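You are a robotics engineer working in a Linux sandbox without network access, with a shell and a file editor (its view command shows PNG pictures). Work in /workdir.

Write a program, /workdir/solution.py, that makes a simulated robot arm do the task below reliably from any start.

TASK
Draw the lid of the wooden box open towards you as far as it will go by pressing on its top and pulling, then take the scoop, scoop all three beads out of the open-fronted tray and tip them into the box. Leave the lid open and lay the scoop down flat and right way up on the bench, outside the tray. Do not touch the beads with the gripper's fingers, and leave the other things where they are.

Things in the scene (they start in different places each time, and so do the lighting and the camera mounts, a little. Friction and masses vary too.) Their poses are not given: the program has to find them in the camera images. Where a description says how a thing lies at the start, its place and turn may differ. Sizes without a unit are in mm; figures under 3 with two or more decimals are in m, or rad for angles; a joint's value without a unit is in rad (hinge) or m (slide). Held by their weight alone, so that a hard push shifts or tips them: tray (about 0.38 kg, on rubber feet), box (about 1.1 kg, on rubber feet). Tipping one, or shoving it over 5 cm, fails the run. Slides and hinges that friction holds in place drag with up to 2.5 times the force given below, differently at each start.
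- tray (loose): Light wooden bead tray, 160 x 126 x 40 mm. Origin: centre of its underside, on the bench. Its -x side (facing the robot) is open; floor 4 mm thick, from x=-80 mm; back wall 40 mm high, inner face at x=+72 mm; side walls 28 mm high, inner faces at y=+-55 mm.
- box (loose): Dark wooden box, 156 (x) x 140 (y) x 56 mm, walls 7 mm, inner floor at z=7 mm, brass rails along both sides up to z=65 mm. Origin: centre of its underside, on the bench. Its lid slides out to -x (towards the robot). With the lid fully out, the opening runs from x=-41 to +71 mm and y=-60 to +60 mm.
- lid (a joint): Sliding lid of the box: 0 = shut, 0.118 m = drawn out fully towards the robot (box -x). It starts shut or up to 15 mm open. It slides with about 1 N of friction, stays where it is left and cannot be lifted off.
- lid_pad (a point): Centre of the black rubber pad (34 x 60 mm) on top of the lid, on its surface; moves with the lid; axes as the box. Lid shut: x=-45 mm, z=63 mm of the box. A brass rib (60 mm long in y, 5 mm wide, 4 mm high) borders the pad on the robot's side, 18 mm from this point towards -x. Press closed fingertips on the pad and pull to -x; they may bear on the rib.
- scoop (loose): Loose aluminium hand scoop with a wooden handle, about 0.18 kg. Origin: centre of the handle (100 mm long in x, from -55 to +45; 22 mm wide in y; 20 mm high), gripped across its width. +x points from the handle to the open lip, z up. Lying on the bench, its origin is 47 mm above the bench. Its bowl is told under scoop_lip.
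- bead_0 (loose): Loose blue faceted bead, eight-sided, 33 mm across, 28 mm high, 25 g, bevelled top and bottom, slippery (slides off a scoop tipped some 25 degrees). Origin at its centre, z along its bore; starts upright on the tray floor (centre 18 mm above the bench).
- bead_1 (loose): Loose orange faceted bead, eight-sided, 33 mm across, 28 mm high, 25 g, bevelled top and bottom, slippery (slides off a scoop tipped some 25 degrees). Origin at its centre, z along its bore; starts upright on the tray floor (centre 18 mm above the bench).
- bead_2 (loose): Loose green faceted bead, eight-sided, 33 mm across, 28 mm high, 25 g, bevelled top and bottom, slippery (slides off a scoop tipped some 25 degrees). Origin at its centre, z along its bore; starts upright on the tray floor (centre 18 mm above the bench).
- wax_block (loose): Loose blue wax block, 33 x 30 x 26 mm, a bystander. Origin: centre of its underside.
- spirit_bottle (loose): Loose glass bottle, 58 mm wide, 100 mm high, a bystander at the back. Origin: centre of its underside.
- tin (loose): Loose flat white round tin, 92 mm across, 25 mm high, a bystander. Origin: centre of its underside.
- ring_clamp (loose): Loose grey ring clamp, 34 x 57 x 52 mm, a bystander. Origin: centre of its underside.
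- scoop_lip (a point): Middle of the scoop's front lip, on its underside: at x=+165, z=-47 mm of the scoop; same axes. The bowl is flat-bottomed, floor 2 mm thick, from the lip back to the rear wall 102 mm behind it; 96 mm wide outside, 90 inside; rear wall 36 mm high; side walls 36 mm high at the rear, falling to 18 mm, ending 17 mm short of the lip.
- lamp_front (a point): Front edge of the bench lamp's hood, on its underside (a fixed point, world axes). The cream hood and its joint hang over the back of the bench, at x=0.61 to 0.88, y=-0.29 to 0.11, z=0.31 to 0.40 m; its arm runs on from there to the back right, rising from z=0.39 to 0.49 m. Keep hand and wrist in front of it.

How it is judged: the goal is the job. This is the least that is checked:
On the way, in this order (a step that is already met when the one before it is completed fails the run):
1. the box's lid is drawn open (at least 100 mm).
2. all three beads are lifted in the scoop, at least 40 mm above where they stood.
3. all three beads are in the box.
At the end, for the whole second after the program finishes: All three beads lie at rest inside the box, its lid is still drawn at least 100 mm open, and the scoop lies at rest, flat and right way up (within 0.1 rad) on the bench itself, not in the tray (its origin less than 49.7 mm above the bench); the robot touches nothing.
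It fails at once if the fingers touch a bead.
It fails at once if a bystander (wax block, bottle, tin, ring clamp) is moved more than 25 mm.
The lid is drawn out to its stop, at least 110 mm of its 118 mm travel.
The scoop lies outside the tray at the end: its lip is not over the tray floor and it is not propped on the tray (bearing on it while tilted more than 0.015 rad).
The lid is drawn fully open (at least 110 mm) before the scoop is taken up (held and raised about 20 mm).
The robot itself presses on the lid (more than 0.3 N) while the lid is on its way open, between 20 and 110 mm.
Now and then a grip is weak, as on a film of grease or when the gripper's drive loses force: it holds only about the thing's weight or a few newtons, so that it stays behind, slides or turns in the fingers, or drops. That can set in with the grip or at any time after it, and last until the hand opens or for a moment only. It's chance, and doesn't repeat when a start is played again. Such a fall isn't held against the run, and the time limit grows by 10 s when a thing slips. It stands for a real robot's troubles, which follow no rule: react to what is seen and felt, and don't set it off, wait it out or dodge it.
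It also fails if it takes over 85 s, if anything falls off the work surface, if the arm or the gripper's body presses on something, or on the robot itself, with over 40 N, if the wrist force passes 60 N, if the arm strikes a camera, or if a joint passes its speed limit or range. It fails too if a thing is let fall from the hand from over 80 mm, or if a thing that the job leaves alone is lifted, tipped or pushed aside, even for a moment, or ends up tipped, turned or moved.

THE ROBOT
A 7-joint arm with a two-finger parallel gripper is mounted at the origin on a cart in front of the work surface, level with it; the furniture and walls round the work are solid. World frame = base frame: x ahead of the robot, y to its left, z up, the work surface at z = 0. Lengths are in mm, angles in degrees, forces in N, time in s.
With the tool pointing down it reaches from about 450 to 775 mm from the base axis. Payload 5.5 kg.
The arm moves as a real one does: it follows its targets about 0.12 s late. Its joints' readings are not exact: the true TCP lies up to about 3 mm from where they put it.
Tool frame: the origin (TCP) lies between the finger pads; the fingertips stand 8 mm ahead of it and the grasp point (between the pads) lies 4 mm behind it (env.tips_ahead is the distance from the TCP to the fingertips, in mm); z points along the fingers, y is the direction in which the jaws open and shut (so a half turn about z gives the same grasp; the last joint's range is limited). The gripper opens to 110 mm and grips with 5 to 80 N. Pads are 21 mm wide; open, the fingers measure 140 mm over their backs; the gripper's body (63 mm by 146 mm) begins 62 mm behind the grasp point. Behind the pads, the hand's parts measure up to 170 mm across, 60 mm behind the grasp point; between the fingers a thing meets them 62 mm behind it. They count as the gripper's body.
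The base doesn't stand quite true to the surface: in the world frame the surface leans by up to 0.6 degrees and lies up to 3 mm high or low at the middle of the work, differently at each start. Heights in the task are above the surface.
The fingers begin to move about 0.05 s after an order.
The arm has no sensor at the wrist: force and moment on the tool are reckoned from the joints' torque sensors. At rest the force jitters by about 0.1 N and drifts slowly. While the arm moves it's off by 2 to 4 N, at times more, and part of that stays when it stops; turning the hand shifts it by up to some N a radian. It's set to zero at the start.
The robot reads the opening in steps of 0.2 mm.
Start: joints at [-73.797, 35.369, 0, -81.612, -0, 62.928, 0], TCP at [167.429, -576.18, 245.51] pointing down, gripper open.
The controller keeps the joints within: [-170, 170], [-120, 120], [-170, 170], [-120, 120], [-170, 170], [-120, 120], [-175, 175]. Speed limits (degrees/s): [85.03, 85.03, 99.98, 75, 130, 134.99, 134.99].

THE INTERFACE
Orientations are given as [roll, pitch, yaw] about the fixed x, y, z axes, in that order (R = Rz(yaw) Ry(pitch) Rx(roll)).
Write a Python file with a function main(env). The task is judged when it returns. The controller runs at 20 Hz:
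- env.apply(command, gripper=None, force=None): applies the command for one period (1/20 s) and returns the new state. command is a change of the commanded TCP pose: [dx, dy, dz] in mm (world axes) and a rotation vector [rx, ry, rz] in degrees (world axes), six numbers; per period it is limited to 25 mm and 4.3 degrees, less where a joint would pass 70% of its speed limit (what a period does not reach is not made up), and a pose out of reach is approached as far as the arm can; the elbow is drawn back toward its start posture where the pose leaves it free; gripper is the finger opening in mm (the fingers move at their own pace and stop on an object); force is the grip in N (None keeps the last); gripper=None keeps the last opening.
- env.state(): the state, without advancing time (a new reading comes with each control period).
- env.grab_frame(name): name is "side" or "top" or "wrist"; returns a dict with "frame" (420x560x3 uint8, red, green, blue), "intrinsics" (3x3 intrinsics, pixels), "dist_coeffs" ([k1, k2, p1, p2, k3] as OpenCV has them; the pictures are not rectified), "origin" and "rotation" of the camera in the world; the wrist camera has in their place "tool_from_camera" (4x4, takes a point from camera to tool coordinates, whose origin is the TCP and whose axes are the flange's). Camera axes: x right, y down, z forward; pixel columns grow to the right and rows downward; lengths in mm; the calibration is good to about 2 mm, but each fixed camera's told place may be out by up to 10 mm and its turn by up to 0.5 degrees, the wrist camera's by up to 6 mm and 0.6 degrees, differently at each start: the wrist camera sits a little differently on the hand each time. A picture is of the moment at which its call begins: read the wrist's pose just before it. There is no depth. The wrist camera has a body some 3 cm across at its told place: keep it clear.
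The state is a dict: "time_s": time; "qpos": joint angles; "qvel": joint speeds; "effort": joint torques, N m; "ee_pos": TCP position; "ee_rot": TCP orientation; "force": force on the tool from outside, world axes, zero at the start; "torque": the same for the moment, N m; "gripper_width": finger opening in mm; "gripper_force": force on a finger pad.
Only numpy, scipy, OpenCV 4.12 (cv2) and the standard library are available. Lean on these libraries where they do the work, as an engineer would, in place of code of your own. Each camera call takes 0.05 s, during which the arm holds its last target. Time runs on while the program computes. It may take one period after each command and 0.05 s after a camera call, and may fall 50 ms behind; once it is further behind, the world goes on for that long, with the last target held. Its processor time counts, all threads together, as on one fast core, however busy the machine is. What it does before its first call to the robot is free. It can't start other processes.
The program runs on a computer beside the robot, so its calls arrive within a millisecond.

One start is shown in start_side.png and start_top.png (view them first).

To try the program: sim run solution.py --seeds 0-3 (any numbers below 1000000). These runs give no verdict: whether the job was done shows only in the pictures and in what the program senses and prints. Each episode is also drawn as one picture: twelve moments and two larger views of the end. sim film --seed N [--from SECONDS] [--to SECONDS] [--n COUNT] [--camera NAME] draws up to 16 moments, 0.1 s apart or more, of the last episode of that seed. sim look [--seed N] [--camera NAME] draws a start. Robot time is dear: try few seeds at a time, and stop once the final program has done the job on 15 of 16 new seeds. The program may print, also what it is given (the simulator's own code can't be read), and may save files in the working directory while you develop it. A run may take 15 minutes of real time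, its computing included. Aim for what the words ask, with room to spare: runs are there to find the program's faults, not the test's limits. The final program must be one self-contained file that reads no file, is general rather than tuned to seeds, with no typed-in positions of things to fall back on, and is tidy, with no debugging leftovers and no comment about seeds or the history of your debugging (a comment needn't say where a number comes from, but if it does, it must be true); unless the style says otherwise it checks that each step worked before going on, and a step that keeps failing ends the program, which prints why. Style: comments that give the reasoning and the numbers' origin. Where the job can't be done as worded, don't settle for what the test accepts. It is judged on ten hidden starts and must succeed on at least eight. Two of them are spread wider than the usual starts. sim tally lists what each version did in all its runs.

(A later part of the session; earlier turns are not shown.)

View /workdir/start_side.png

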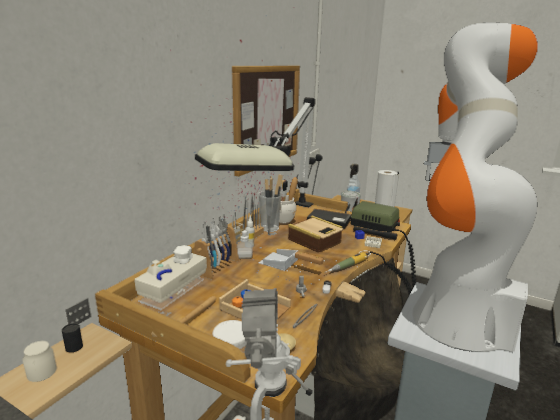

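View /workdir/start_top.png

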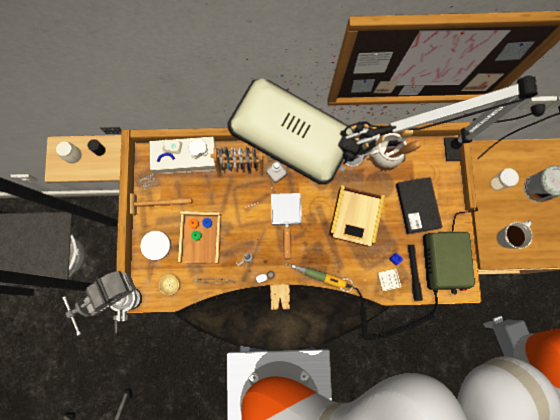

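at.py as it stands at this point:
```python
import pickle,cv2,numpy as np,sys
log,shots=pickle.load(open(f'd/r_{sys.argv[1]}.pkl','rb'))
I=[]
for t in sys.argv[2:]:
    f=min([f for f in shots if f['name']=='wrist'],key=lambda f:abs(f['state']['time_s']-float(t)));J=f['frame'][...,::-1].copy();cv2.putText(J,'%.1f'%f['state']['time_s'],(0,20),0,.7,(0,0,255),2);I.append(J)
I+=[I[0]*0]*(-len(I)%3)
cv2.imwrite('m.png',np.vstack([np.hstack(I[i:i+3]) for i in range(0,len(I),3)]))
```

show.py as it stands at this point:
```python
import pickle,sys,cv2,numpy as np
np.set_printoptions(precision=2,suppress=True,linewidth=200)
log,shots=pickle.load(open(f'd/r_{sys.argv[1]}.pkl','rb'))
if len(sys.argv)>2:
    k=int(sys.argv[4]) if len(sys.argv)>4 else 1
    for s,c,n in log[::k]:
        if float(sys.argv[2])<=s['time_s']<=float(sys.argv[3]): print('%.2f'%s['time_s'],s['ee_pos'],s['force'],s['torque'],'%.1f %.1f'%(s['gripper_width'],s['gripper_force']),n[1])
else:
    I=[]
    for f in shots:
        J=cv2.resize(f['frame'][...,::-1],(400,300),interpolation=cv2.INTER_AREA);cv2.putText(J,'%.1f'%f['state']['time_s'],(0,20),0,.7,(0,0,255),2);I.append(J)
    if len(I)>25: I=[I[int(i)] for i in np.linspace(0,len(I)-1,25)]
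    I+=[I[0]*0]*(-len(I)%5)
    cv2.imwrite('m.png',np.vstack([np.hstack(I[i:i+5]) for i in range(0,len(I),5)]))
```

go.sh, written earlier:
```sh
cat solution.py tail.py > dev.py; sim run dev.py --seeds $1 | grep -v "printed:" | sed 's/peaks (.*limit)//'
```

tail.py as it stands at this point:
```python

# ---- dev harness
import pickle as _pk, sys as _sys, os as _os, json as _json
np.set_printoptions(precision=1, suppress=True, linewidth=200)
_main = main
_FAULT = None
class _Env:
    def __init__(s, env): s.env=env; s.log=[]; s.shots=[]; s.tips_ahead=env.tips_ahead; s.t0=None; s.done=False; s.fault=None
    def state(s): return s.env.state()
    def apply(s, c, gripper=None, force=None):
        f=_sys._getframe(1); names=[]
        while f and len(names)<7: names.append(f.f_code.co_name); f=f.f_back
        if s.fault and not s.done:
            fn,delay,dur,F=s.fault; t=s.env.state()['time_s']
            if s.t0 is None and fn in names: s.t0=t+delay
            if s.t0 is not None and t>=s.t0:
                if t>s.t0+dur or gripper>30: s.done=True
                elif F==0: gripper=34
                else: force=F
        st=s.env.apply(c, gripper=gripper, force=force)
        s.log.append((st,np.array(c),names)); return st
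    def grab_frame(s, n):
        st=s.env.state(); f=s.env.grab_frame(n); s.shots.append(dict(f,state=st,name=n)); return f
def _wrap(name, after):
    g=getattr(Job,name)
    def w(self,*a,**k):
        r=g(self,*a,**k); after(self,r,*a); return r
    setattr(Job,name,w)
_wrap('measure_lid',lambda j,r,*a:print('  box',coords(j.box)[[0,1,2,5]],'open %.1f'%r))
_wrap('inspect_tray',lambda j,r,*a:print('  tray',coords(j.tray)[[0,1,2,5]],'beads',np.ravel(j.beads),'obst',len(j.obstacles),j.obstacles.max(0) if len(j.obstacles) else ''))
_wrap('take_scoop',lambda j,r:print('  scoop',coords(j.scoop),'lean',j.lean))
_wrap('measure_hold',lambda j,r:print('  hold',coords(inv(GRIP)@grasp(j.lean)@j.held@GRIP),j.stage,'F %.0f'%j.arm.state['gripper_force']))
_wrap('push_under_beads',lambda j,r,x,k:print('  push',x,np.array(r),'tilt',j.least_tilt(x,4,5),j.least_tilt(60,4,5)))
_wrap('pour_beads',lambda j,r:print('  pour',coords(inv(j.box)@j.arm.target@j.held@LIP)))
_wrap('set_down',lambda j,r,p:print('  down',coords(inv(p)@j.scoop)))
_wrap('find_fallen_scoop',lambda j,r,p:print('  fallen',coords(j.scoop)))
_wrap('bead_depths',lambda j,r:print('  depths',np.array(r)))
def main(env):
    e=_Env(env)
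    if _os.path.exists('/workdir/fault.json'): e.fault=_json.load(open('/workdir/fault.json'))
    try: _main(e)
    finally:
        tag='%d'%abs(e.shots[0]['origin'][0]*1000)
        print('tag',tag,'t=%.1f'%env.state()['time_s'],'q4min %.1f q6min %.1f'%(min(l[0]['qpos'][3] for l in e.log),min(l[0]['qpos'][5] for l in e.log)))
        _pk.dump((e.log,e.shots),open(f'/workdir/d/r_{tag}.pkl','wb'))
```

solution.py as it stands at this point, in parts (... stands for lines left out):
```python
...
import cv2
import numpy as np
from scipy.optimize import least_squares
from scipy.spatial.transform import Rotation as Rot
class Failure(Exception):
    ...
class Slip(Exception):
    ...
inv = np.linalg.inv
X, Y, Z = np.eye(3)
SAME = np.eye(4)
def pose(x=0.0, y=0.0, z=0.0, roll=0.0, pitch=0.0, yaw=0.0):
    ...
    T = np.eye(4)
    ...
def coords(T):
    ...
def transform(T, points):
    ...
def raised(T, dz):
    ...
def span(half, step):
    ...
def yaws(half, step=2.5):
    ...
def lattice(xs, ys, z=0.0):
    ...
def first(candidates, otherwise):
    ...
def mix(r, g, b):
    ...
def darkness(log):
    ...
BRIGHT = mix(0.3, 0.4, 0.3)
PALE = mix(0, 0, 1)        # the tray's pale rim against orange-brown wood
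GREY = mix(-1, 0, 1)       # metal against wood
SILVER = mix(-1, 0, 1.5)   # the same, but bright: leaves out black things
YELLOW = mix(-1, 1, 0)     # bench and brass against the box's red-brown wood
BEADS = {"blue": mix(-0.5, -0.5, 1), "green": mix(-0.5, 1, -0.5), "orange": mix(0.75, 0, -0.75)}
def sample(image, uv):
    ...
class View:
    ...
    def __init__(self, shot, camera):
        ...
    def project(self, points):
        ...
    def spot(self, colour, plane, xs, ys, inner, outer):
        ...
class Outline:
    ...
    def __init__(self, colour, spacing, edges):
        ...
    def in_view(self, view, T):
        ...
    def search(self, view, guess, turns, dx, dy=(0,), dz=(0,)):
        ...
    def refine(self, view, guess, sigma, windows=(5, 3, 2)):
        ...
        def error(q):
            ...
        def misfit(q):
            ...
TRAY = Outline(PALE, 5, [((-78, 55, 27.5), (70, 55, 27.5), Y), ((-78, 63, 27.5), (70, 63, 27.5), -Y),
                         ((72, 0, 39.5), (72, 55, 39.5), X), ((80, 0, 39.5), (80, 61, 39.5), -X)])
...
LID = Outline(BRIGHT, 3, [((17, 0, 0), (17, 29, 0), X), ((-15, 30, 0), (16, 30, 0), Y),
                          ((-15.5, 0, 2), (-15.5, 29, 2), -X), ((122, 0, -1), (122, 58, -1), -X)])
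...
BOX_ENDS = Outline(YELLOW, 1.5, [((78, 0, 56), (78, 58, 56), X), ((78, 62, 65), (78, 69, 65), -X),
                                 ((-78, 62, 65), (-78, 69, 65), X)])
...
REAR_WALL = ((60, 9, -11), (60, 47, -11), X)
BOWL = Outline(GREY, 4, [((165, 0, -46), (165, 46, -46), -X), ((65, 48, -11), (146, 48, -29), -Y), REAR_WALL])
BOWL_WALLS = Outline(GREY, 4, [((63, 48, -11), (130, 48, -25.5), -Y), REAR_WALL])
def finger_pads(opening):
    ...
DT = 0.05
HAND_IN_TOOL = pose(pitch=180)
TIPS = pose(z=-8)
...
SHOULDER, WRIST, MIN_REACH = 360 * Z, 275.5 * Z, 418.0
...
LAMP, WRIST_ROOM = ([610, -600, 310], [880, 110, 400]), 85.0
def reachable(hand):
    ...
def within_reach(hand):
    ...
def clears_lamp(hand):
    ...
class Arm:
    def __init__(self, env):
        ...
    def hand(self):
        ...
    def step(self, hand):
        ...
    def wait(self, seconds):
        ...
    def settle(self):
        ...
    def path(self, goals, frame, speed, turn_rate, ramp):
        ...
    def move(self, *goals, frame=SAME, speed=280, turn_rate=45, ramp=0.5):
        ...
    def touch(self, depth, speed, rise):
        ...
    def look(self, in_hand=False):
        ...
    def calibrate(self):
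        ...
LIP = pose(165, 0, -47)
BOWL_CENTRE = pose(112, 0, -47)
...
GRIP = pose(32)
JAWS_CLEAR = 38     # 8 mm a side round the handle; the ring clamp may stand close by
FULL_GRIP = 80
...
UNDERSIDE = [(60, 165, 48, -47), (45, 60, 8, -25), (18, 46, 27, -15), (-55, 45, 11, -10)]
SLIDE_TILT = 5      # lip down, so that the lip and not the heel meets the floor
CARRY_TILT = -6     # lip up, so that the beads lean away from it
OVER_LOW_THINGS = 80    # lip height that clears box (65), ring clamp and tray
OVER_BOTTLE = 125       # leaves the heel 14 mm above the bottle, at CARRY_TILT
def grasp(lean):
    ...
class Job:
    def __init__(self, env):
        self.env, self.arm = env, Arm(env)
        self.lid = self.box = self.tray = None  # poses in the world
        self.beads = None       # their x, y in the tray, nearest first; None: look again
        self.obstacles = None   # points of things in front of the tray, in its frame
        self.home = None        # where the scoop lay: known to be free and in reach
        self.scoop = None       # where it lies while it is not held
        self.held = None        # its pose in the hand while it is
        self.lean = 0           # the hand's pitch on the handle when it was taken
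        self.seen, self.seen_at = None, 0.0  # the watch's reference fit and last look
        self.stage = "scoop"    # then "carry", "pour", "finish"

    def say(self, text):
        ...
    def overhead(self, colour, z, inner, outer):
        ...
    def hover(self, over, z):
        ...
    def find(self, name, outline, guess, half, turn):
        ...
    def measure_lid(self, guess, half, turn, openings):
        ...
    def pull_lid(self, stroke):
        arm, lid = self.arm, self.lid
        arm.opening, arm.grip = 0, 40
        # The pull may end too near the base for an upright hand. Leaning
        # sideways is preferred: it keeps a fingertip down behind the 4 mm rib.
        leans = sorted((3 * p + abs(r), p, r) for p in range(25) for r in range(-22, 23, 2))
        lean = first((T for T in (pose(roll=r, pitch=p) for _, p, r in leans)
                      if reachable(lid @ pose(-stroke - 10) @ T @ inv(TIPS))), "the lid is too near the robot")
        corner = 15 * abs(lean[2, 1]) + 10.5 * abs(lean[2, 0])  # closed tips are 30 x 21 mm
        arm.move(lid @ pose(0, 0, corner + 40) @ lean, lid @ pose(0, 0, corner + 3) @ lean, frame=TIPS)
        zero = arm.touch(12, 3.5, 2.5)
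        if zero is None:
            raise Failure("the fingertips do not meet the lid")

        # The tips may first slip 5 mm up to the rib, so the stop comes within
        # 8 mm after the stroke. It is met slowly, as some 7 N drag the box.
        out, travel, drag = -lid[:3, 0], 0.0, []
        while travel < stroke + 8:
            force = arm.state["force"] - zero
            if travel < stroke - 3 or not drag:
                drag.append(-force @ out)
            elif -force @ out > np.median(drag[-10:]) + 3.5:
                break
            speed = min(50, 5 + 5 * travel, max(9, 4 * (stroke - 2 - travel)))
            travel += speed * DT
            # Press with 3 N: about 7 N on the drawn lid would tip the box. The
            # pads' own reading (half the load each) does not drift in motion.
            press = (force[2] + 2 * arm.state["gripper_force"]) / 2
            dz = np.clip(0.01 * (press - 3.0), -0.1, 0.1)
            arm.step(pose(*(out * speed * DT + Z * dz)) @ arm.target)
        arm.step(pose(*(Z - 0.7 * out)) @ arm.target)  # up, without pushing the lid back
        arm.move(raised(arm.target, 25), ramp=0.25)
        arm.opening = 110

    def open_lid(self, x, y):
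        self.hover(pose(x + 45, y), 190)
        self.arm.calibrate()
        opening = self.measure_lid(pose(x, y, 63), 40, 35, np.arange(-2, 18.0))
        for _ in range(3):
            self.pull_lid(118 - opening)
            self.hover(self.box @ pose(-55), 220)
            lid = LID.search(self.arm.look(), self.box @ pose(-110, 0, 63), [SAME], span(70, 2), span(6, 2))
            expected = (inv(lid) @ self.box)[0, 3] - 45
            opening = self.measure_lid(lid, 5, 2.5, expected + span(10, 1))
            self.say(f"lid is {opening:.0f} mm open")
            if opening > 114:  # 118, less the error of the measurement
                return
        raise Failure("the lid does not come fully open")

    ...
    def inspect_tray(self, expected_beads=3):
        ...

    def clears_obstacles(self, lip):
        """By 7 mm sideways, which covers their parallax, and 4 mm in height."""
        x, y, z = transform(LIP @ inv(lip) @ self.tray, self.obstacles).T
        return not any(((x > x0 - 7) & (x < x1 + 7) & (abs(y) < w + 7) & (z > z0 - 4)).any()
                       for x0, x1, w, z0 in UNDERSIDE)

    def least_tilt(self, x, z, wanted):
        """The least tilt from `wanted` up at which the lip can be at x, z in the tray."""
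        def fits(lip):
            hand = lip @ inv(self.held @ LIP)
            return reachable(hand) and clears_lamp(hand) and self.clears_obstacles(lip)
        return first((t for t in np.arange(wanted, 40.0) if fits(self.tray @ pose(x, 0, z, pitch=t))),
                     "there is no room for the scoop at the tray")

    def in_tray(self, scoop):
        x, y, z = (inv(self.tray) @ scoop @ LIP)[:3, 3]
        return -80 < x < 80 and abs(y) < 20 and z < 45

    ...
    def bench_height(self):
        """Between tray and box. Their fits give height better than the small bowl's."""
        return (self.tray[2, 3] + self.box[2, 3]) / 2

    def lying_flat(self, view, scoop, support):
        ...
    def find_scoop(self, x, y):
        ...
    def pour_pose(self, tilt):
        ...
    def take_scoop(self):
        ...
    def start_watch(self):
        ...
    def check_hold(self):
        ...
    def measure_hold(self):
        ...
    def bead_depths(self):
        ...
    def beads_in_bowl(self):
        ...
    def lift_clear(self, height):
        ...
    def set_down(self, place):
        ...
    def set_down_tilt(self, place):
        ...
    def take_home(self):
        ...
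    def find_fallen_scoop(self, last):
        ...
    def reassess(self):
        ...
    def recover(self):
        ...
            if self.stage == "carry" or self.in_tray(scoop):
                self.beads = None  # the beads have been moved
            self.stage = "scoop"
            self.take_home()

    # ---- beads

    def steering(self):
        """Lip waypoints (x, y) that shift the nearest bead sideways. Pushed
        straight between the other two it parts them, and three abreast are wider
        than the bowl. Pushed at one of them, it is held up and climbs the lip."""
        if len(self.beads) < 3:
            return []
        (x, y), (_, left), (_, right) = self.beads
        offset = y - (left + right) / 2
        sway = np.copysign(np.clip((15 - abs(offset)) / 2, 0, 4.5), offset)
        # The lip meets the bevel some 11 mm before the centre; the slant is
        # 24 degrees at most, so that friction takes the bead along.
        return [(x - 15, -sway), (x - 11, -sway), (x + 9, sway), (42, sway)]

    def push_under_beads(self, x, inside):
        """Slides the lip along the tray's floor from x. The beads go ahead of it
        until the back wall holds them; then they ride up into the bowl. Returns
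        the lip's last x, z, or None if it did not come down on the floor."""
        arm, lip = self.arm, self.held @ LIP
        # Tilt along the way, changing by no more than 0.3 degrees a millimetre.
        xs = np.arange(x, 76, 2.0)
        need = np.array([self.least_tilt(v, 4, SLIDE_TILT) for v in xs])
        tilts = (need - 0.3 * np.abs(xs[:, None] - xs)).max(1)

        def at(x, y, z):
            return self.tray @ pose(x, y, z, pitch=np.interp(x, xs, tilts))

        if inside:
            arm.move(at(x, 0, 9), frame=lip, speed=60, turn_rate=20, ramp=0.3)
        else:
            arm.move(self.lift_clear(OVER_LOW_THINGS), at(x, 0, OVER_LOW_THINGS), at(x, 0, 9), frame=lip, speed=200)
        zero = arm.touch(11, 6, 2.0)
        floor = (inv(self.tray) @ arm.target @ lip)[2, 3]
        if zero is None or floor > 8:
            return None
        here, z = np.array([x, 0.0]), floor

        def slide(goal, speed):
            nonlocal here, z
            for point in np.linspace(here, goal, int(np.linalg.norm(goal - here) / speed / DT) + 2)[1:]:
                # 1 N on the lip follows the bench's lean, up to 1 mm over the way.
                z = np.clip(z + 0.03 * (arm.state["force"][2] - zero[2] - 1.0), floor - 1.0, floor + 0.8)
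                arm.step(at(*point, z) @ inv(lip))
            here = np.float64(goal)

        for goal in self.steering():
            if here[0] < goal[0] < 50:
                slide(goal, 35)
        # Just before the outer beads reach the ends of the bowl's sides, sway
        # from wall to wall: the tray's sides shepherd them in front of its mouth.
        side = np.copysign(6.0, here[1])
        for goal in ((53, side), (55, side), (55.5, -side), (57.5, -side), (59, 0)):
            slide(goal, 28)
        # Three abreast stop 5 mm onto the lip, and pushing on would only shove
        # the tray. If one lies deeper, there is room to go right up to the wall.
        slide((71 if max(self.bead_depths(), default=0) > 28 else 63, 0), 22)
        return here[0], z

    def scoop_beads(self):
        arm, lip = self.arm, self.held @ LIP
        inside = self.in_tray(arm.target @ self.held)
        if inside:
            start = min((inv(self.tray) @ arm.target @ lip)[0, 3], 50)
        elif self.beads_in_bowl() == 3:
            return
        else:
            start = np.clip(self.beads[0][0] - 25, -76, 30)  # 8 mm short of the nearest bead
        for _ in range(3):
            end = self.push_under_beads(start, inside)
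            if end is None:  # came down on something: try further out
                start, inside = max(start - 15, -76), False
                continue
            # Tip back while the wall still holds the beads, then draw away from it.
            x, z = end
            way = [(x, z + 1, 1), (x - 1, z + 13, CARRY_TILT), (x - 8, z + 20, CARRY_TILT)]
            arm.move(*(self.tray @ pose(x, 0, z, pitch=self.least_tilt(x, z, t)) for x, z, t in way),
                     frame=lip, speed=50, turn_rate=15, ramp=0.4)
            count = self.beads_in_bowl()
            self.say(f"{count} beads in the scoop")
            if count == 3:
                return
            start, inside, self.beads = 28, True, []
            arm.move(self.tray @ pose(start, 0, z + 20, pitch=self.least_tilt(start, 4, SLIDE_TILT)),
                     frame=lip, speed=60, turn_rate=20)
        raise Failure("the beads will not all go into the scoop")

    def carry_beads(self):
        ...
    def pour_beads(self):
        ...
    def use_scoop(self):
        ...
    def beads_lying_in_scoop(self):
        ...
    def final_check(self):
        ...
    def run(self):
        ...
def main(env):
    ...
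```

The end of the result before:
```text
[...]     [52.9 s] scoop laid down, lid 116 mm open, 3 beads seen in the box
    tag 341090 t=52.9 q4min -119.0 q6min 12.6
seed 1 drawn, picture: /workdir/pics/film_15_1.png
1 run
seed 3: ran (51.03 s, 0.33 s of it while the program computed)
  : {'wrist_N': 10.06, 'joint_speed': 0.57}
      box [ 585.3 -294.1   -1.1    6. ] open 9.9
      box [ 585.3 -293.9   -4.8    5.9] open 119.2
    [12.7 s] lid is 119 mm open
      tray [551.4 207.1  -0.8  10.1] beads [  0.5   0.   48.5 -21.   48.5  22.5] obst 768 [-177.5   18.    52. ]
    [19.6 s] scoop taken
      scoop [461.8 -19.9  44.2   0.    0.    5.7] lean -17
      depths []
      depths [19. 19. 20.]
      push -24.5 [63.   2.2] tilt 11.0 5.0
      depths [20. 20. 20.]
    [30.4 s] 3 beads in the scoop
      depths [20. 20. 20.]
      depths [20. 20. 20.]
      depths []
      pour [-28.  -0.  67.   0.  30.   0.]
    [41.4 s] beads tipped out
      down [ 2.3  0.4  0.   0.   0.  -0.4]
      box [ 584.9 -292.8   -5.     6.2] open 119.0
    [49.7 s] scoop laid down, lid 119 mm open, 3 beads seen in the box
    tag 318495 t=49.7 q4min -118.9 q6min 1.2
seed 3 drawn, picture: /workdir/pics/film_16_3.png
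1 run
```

```bash
cd /workdir; python3 - <<'E'
import pickle,cv2,numpy as np
rows=[]
for tag in ('308560','318495'):
    log,shots=pickle.load(open(f'd/r_{tag}.pkl','rb'))
    T=[s['time_s'] for s,c,n in log if 'slide' in n]
    I=[f['frame'][:90,120:400,::-1] for f in shots if T[0]<=f['state']['time_s']<=T[-1]+.3][:14]
    I+=[I[0]*0]*(14-len(I)); rows+=[np.hstack(I[:7]),np.hstack(I[7:])]
cv2.imwrite('m.png',np.vstack(rows))
E
sim film --seed 1 --from 22.5 --to 29 --n 16 --camera top
```

View /workdir/m.png

```text
picture: /workdir/pics/part_1_1.png
```

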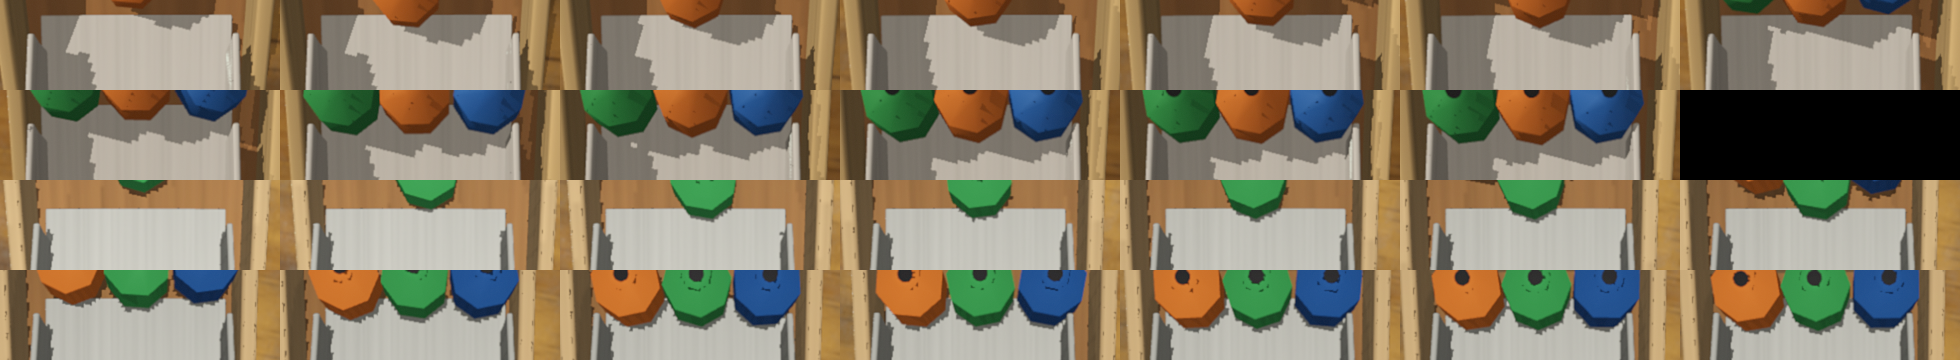

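```bash
cd /workdir; python3 - <<'E'
t=open('tail.py').read()
t=t.replace("s.shots.append(dict(f,state=st,name=n)); return f","g=dict(f,state=st,name=n); g['frame']=cv2.imencode('.jpg',f['frame'],[1,95])[1]; s.shots.append(g); return f")
open('tail.py','w').write(t)
for n in ('at.py','show.py'):
    t=open(n).read()
    t=t.replace(",'rb'))\n",",'rb'))\nfor f in shots: f['frame']=cv2.imdecode(f['frame'],1)\n");open(n,'w').write(t)
E
cat > exp.py <<'E'

def _steer(self):
    (x,y)=self.beads[0]; W=[]; k=0
    for v in np.arange(x-8,44,3.0):
        k+=1; W.append((v,4.5*(-1)**k))
    return W
Job.steering=_steer
def _open(self,x,y):
    self.hover(pose(x + 45, y), 190); self.arm.calibrate(); self.measure_lid(pose(x, y, 63), 40, 35, np.arange(-2, 18.0))
Job.open_lid=_open
def _stop(self): raise Failure('experiment over')
Job.carry_beads=_stop
E
cat solution.py exp.py tail.py > dev.py; sim run dev.py --seeds 1,3 | grep -v box
```

```text
seed 1: stopped at 26.87 s: the program stopped with an error, or used up its computing time (26.87 s, 0.23 s of it while the program computed)
  peaks (forces smoothed over 0.04 s; joint_speed as a share of its limit): {'wrist_N': 8.29, 'joint_speed': 0.56}
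  printed:
    Traceback (most recent call last):
      File "/workdir/dev.py", line 951, in main
        try: _main(e)
             ~~~~~^^^
      File "/workdir/dev.py", line 896, in main
        Job(env).run()
        ~~~~~~~~~~~~^^
      File "/workdir/dev.py", line 886, in run
        self.use_scoop()
        ~~~~~~~~~~~~~~^^
      File "/workdir/dev.py", line 845, in use_scoop
        self.scoop_beads()
        ~~~~~~~~~~~~~~~~^^
      File "/workdir/dev.py", line 788, in scoop_beads
        end = self.push_under_beads(start, inside)
      File "/workdir/dev.py", line 937, in w
        r=g(self,*a,**k); after(self,r,*a); return r
      File "/workdir/dev.py", line 765, in push_under_beads
        for goal in self.steering():
                    ~~~~~~~~~~~~~^^
      File "/workdir/dev.py", line 901, in _steer
        (x,y)=self.beads[0]; W=[]; k=0
              ~~~~~~~~~~^^^
    IndexError: list index out of range
      tray [588.1 191.    0.3 -13.5] beads [  6.5   3.   45.5  22.5  54.5 -24. ] obst 0 
    [10.8 s] scoop taken
      scoop [496.5  21.3  48.    0.    0.    5. ] lean -15
      depths []
      depths [18. 21.]
      push -18.5 [63.   4.7] tilt 5.0 5.0
      depths [19. 22.]
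    [23.8 s] 2 beads in the scoop
    tag 341090 t=26.9 q4min -115.5 q6min 11.2
seed 3: ran (26.05 s, 0.25 s of it while the program computed)
  peaks (forces smoothed over 0.04 s; joint_speed as a share of its limit): {'wrist_N': 10.35, 'joint_speed': 0.56}
  printed:
      tray [551.4 207.1  -0.9  10.1] beads [  0.5   0.   48.5 -21.   48.5  22.5] obst 648 [-179.    16.5   52. ]
    [10.3 s] scoop taken
      scoop [461.9 -20.1  46.    0.    0.    6. ] lean -17
      depths []
      depths [21. 21. 22.]
      push -24.5 [63.   3.6] tilt 11.0 5.0
      depths [22. 22. 22.]
    [24.8 s] 3 beads in the scoop
    Stopped: experiment over
    tag 318495 t=24.8 q4min -118.9 q6min 1.3
seed 1 drawn, picture: /workdir/pics/film_18_1.png
seed 3 drawn, picture: /workdir/pics/film_18_3.png
2 run
```

```bash
cd /workdir; python3 - <<'E'
s=open('solution.py').read()
def rep(a,b):
    global s
    assert s.count(a)==1,a
    s=s.replace(a,b)
a=s.index('    def steering');b=s.index('    def push_under_beads')
s=s[:a]+'''    def rake_stroke(self, bead, lane, side):
        """First and last lip pose of a push that takes a bead sideways to y = lane,
        or None if there is no room. The scoop is turned across the tray and
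        tipped enough to pass 4 mm over the side wall behind it."""
        for yaw, z in ((65, 10), (60, 13), (75, 10), (90, 13)):
            turn = pose(yaw=side * yaw)
            # The lip comes down 22 mm from the bead's centre and meets it 13 mm
            # from its far corner, which keeps it off the other two.
            start, end = (pose(bead[0], y, z) @ turn @ pose(-gap, 35 * side) for y, gap in ((bead[1], 22), (lane, 16)))
            to_wall = (55 + side * transform(start, -48 * side * Y)[1]) / np.sin(np.radians(yaw))
            tip = pose(pitch=np.degrees(np.arctan2(28 + 4 - z, to_wall)))
            stroke = [self.tray @ T @ tip for T in (start, end)]
            if all(self.has_room(T) for T in stroke):
                return stroke
        return None

    def line_up_front_bead(self):
        """Pushed straight between the other two, the front bead parts them, and
        three abreast are wider than the bowl. Pushed at one of them, it is held
        up and climbs the lip. So if it is near the middle, it is raked aside."""
        if len(self.beads) < 3:
            return
        (x, y), *back = self.beads
        lanes = sorted(y for _, y in back)
        offset = y - np.mean(lanes)
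        if abs(offset) > 12 or back[0][0] - x < 34:
            return
        side = 1 if offset > 0 else -1
        lane = (lanes[1] if side > 0 else lanes[0]) - 2 * side
        stroke = self.rake_stroke((x, y), lane, side)
        if stroke is None:
            return
        start, end = stroke
        arm, lip = self.arm, self.held @ LIP
        arm.move(self.lift_clear(OVER_LOW_THINGS), raised(start, 60), raised(start, 25), frame=lip, speed=200)
        self.beads = None  # stays so if the grip slips during the stroke
        arm.move(start, end, raised(end, 25), frame=lip, speed=55, ramp=0.2)
        self.beads = [(x, lane), *back]
        self.say("front bead raked aside")

'''+s[b:]
rep('''        for goal in self.steering():
            if here[0] < goal[0] < 50:
                slide(goal, 35)
''','''        slide((max(x, 48), 0), 40)
''')
rep('''        side = np.copysign(6.0, here[1])
        for goal in ((53, side), (55, side), (55.5, -side), (57.5, -side), (59, 0)):''','''        for goal in ((53, 6), (55, 6), (55.5, -6), (57.5, -6), (59, 0)):''')
rep('''        else:
            start = np.clip(''','''        else:
            self.line_up_front_bead()
            start = np.clip(''')
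rep('''    def least_tilt(self, x, z, wanted):
        """The least tilt from `wanted` up at which the lip can be at x, z in the tray."""
        def fits(lip):
            hand = lip @ inv(self.held @ LIP)
            return reachable(hand) and clears_lamp(hand) and self.clears_obstacles(lip)
        return first((t for t in np.arange(wanted, 40.0) if fits(self''','''    def has_room(self, lip):
        hand = lip @ inv(self.held @ LIP)
        return reachable(hand) and clears_lamp(hand) and self.clears_obstacles(lip)

    def least_tilt(self, x, z, wanted):
        """The least tilt from `wanted` up at which the lip can be at x, z in the tray."""
        return first((t for t in np.arange(wanted, 40.0) if self.has_room(self''')
rep('''        x, y, z = (inv(self.tray) @ scoop @ LIP)[:3, 3]
        return -80 < x < 80 and abs(y) < 20 and z < 45''','''        x, y, z, _, _, yaw = coords(inv(self.tray) @ scoop @ LIP)
        return -80 < x < 80 and abs(y) < 12 and z < 45 and abs(yaw) < 10''')
rep('''            raise Failure("the fingertips do not meet the lid")
''','''            raise Failure("the fingertips do not meet the lid")
        self.box_z = (arm.target @ TIPS)[2, 3] - corner - 63
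''')
rep('''        self.beads = None       # their''','''        self.box_z = None       # the bench under the box, as felt through the lid
        self.beads = None       # their''')
rep('''            if opening > 114:  # 118, less the error of the measurement
''','''            if opening > 114:  # 118, less the error of the measurement
                self.box[2, 3] = self.box_z
''')
rep('''"""Between tray and box. Their fits give height better than the small bowl's."""''','''"""Between tray and box, whose heights are better known than the small bowl's."""''')
open('solution.py','w').write(s)
E
sh go.sh 1,3,23
```

```text
seed 1: ran (55.63 s, 0.18 s of it while the program computed)
  : {'wrist_N': 8.76, 'joint_speed': 0.64}
      box [ 547.  -184.9    1.7    9.2] open 8.0
      box [ 545.3 -185.8    1.8    9. ] open 117.1
    [11.7 s] lid is 117 mm open
      tray [588.1 191.    0.3 -13.5] beads [  6.5   3.   45.5  22.5  54.5 -24. ] obst 0 
    [19.3 s] scoop taken
      scoop [496.6  21.2  47.6   0.    0.    5. ] lean -14
      depths []
    [26.1 s] front bead raked aside
      depths [35. 21.]
      push -18.5 [71.   4.4] tilt 5.0 5.0
      depths [47. 30. 33.]
    [36.7 s] 3 beads in the scoop
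      depths [47. 30. 33.]
      depths [47. 30. 33.]
      depths []
      pour [-28.  -0.  67.  -0.  35.  -0.]
    [46.2 s] beads tipped out
      down [ 0.3  0.4  0.   0.   0.  -0.3]
      box [ 544.9 -185.5    3.4    9.1] open 116.5
    [54.3 s] scoop laid down, lid 117 mm open, 3 beads seen in the box
    tag 341090 t=54.3 q4min -119.0 q6min 12.6
seed 3: ran (56.11 s, 0.21 s of it while the program computed)
  : {'wrist_N': 10.29, 'joint_speed': 0.65}
      box [ 585.3 -294.1   -1.1    6. ] open 9.9
      box [ 585.3 -293.9   -4.8    5.9] open 119.2
    [12.7 s] lid is 119 mm open
      tray [551.4 207.2  -0.8  10.1] beads [  0.5   0.   48.5 -21.   48.5  22.5] obst 676 [-179.   18.   52.]
    [19.6 s] scoop taken
      scoop [461.8 -19.8  45.1   0.    0.    5.7] lean -17
      depths []
    [25.7 s] front bead raked aside
      depths [22. 47. 22.]
      push -24.5 [71.   2.9] tilt 11.0 5.0
      depths [33. 55. 34.]
    [36.4 s] 3 beads in the scoop
      depths [33. 55. 34.]
      depths [33. 55. 34.]
      depths []
      pour [-28.   0.  67.   0.  30.   0.]
    [46.4 s] beads tipped out
      down [ 0.1  0.4  0.   0.   0.  -0.4]
      box [ 584.9 -292.8   -5.     6.2] open 119.0
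    [54.8 s] scoop laid down, lid 119 mm open, 3 beads seen in the box
    tag 318495 t=54.8 q4min -118.9 q6min -0.5
seed 23: ran (48.59 s, 0.44 s of it while the program computed)
  : {'wrist_N': 9.38, 'joint_speed': 0.59}
      box [ 523.8 -196.     5.4    7.8] open 8.6
      box [ 523.1 -196.7    4.8    7.8] open 117.7
    [12.5 s] lid is 118 mm open
      tray [598.6 157.2   3.    4.5] beads [  2.    0.   47.   19.5  48.5 -21. ] obst 1608 [-132.5   21.    52. ]
    [20.1 s] scoop taken
      scoop [444.2 -25.7  50.4   0.    0.   -3.2] lean -12
      depths []
      depths [20. 21. 21.]
      push -23.0 [63.  4.] tilt 16.0 5.0
      depths [21. 22. 22.]
    [29.2 s] 3 beads in the scoop
      depths [21. 21. 22.]
      depths [21. 22. 22.]
      depths []
      pour [-28.  -0.  67.  -0.  36.  -0.]
    [37.5 s] beads tipped out
      fallen [444.6 -24.6  50.4   0.    0.   -3.7]
      down [ 0.4  1.1  0.   0.   0.  -0.6]
      box [ 522.8 -197.5    4.9    7.3] open 117.0
    [47.3 s] scoop laid down, lid 117 mm open, 3 beads seen in the box
    tag 308560 t=47.3 q4min -118.9 q6min 10.7
seed 1 drawn, picture: /workdir/pics/film_21_1.png
seed 3 drawn, picture: /workdir/pics/film_21_3.png
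seed 23 drawn, picture: /workdir/pics/film_21_23.png
3 run
```

```bash
cd /workdir; python3 at.py 318495 23.5 24.2 24.8 25.4 27 28.5 32 36.3 46; cp m.png m2.png; python3 at.py 308560 40 41 42 43 44 45; python3 show.py 318495 22 28 4;  python3 show.py 308560 39.5 42.5 3
```

View /workdir/m2.png

View /workdir/m.png

```text
22.01 [462.   241.16 171.86] [-0.43 -1.04 -3.22] [-0.35 -0.26  0.06] 21.5 80.0 move
22.26 [461.83 267.21 170.32] [ 0.04 -0.31 -0.58] [-0.36 -0.29  0.02] 21.5 80.0 move
22.46 [461.65 274.13 153.01] [-1.56  0.64 -4.5 ] [-0.46 -0.27  0.05] 21.5 80.0 move
22.71 [461.58 274.72 143.89] [-0.69 -0.6  -2.82] [-0.46 -0.29  0.04] 21.5 80.0 settle
22.96 [461.62 274.74 143.45] [-0.26 -0.45 -2.64] [-0.45 -0.31  0.02] 21.5 80.0 settle
23.16 [461.62 274.75 143.45] [-0.16 -0.4  -2.78] [-0.46 -0.31  0.01] 21.5 80.0 settle
23.41 [461.62 274.75 143.46] [-0.12 -0.44 -2.71] [-0.46 -0.33  0.01] 21.5 80.0 settle
23.66 [461.62 274.74 143.45] [ 0.06 -0.49 -2.62] [-0.46 -0.33 -0.  ] 21.5 80.0 settle
23.86 [461.62 274.75 143.44] [-0.   -0.18 -2.7 ] [-0.46 -0.32  0.02] 21.5 80.0 move
24.11 [461.69 274.78 139.21] [ 0.18  0.05 -2.89] [-0.45 -0.34 -0.02] 21.5 80.0 move
24.36 [461.63 274.75 127.85] [-1.02  0.67 -1.93] [-0.38 -0.27  0.03] 21.5 80.0 move
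24.56 [462.1  272.79 119.72] [-0.7   0.79 -3.88] [-0.41 -0.29  0.03] 21.5 80.0 move
24.81 [464.89 263.33 118.48] [-0.69  0.09 -4.39] [-0.5  -0.32  0.03] 21.5 80.0 move
25.06 [467.9  252.86 119.31] [-0.69  1.83 -3.86] [-0.36 -0.29 -0.01] 21.5 80.0 move
25.26 [468.38 251.18 127.72] [-0.39 -0.12 -4.8 ] [-0.52 -0.34  0.03] 21.5 80.0 move
25.51 [468.41 251.14 138.63] [-0.84 -0.48 -4.12] [-0.55 -0.32  0.05] 21.5 80.0 move
25.76 [468.44 251.15 143.38] [-0.8  -0.75 -3.57] [-0.53 -0.3   0.06] 21.5 80.0 move
25.96 [468.32 251.11 146.6 ] [ 0.14 -0.3  -6.27] [-0.57 -0.39 -0.03] 21.5 80.0 move
26.21 [467.73 251.12 166.96] [-0.86 -0.99 -4.5 ] [-0.58 -0.34  0.06] 21.5 80.0 move
26.46 [461.42 250.8  184.55] [ 0.81  0.41 -2.88] [-0.36 -0.38 -0.05] 21.5 80.0 move
26.66 [450.63 248.48 182.22] [ 0.01  0.38 -3.21] [-0.27 -0.33 -0.02] 21.5 80.0 move
26.91 [438.97 243.32 177.12] [ 0.14 -0.32 -2.43] [-0.16 -0.24  0.02] 21.5 80.0 move
27.16 [427.92 235.13 171.41] [ 0.48 -1.1  -3.42] [-0.13 -0.25  0.03] 21.5 80.0 move
27.36 [419.93 225.63 166.13] [-1.05 -0.17 -3.44] [-0.04 -0.04  0.03] 21.5 80.0 move
27.61 [413.31 213.38 160.2 ] [-0.95 -0.36 -3.54] [-0.02  0.05  0.04] 21.5 80.0 move
27.86 [409.02 198.72 153.67] [-0.77 -0.7  -2.5 ] [-0.03  0.17  0.06] 21.5 80.0 move
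39.67 [477.12 -27.57 139.17] [-5.92  6.39  0.49] [-0.22  0.28 -1.21] 21.5 80.0 move
39.83 [477.24 -27.54 126.04] [-6.05  4.91  0.35] [-0.24  0.31 -1.17] 21.5 80.0 move
40.02 [477.2  -27.56 103.9 ] [-4.33  4.68 -1.63] [ 0.07  0.29 -0.88] 21.5 80.0 move
40.17 [477.16 -27.55  82.31] [-4.43  4.87 -1.42] [-0.13  0.35 -0.89] 21.5 80.0 move
40.38 [477.06 -27.56  60.93] [-3.99  5.27 -1.59] [-0.19  0.36 -0.83] 21.5 80.0 move
40.52 [476.91 -27.54  51.86] [-4.91  4.31 -1.47] [-0.22  0.37 -0.94] 21.5 80.0 move
40.73 [477.   -27.55  50.4 ] [-4.71  4.55 -0.33] [-0.26  0.36 -0.93] 21.5 80.0 wait
40.88 [477.03 -27.55  50.05] [-4.68  4.96 -0.48] [-0.28  0.35 -0.93] 21.5 80.0 touch
41.02 [477.03 -27.55  49.21] [-5.18  4.01 -1.03] [-0.14  0.33 -1.01] 21.5 80.0 touch
41.17 [477.02 -27.55  48.31] [-4.55  4.51 -0.74] [-0.21  0.34 -0.92] 21.5 80.0 touch
41.33 [477.03 -27.55  47.41] [-4.89  4.27 -0.04] [-0.36  0.36 -0.98] 21.5 80.0 touch
41.48 [477.08 -27.55  46.57] [-5.86  5.4   4.28] [-0.52  0.13 -0.96] 21.5 80.0 touch
41.62 [477.09 -27.56  46.77] [-4.93  4.97  1.99] [-0.38  0.26 -1.01] 35.1 0.0 wait
41.77 [477.1  -27.55  46.81] [-5.08  4.77  1.78] [-0.39  0.24 -0.99] 38.0 0.0 wait
41.98 [477.09 -27.55  46.82] [-4.93  4.88  1.54] [-0.4   0.26 -0.98] 38.0 0.0 move
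42.12 [477.02 -27.55  48.59] [-5.45  5.14 -0.25] [-0.28  0.25 -1.07] 38.0 0.0 move
42.27 [476.99 -27.52  60.47] [-6.26  5.41 -0.68] [-0.16  0.19 -1.22] 38.0 0.0 move
42.42 [477.22 -27.56  78.04] [-4.79  5.86  2.31] [-0.25  0.2  -0.98] 38.0 0.0 move
```

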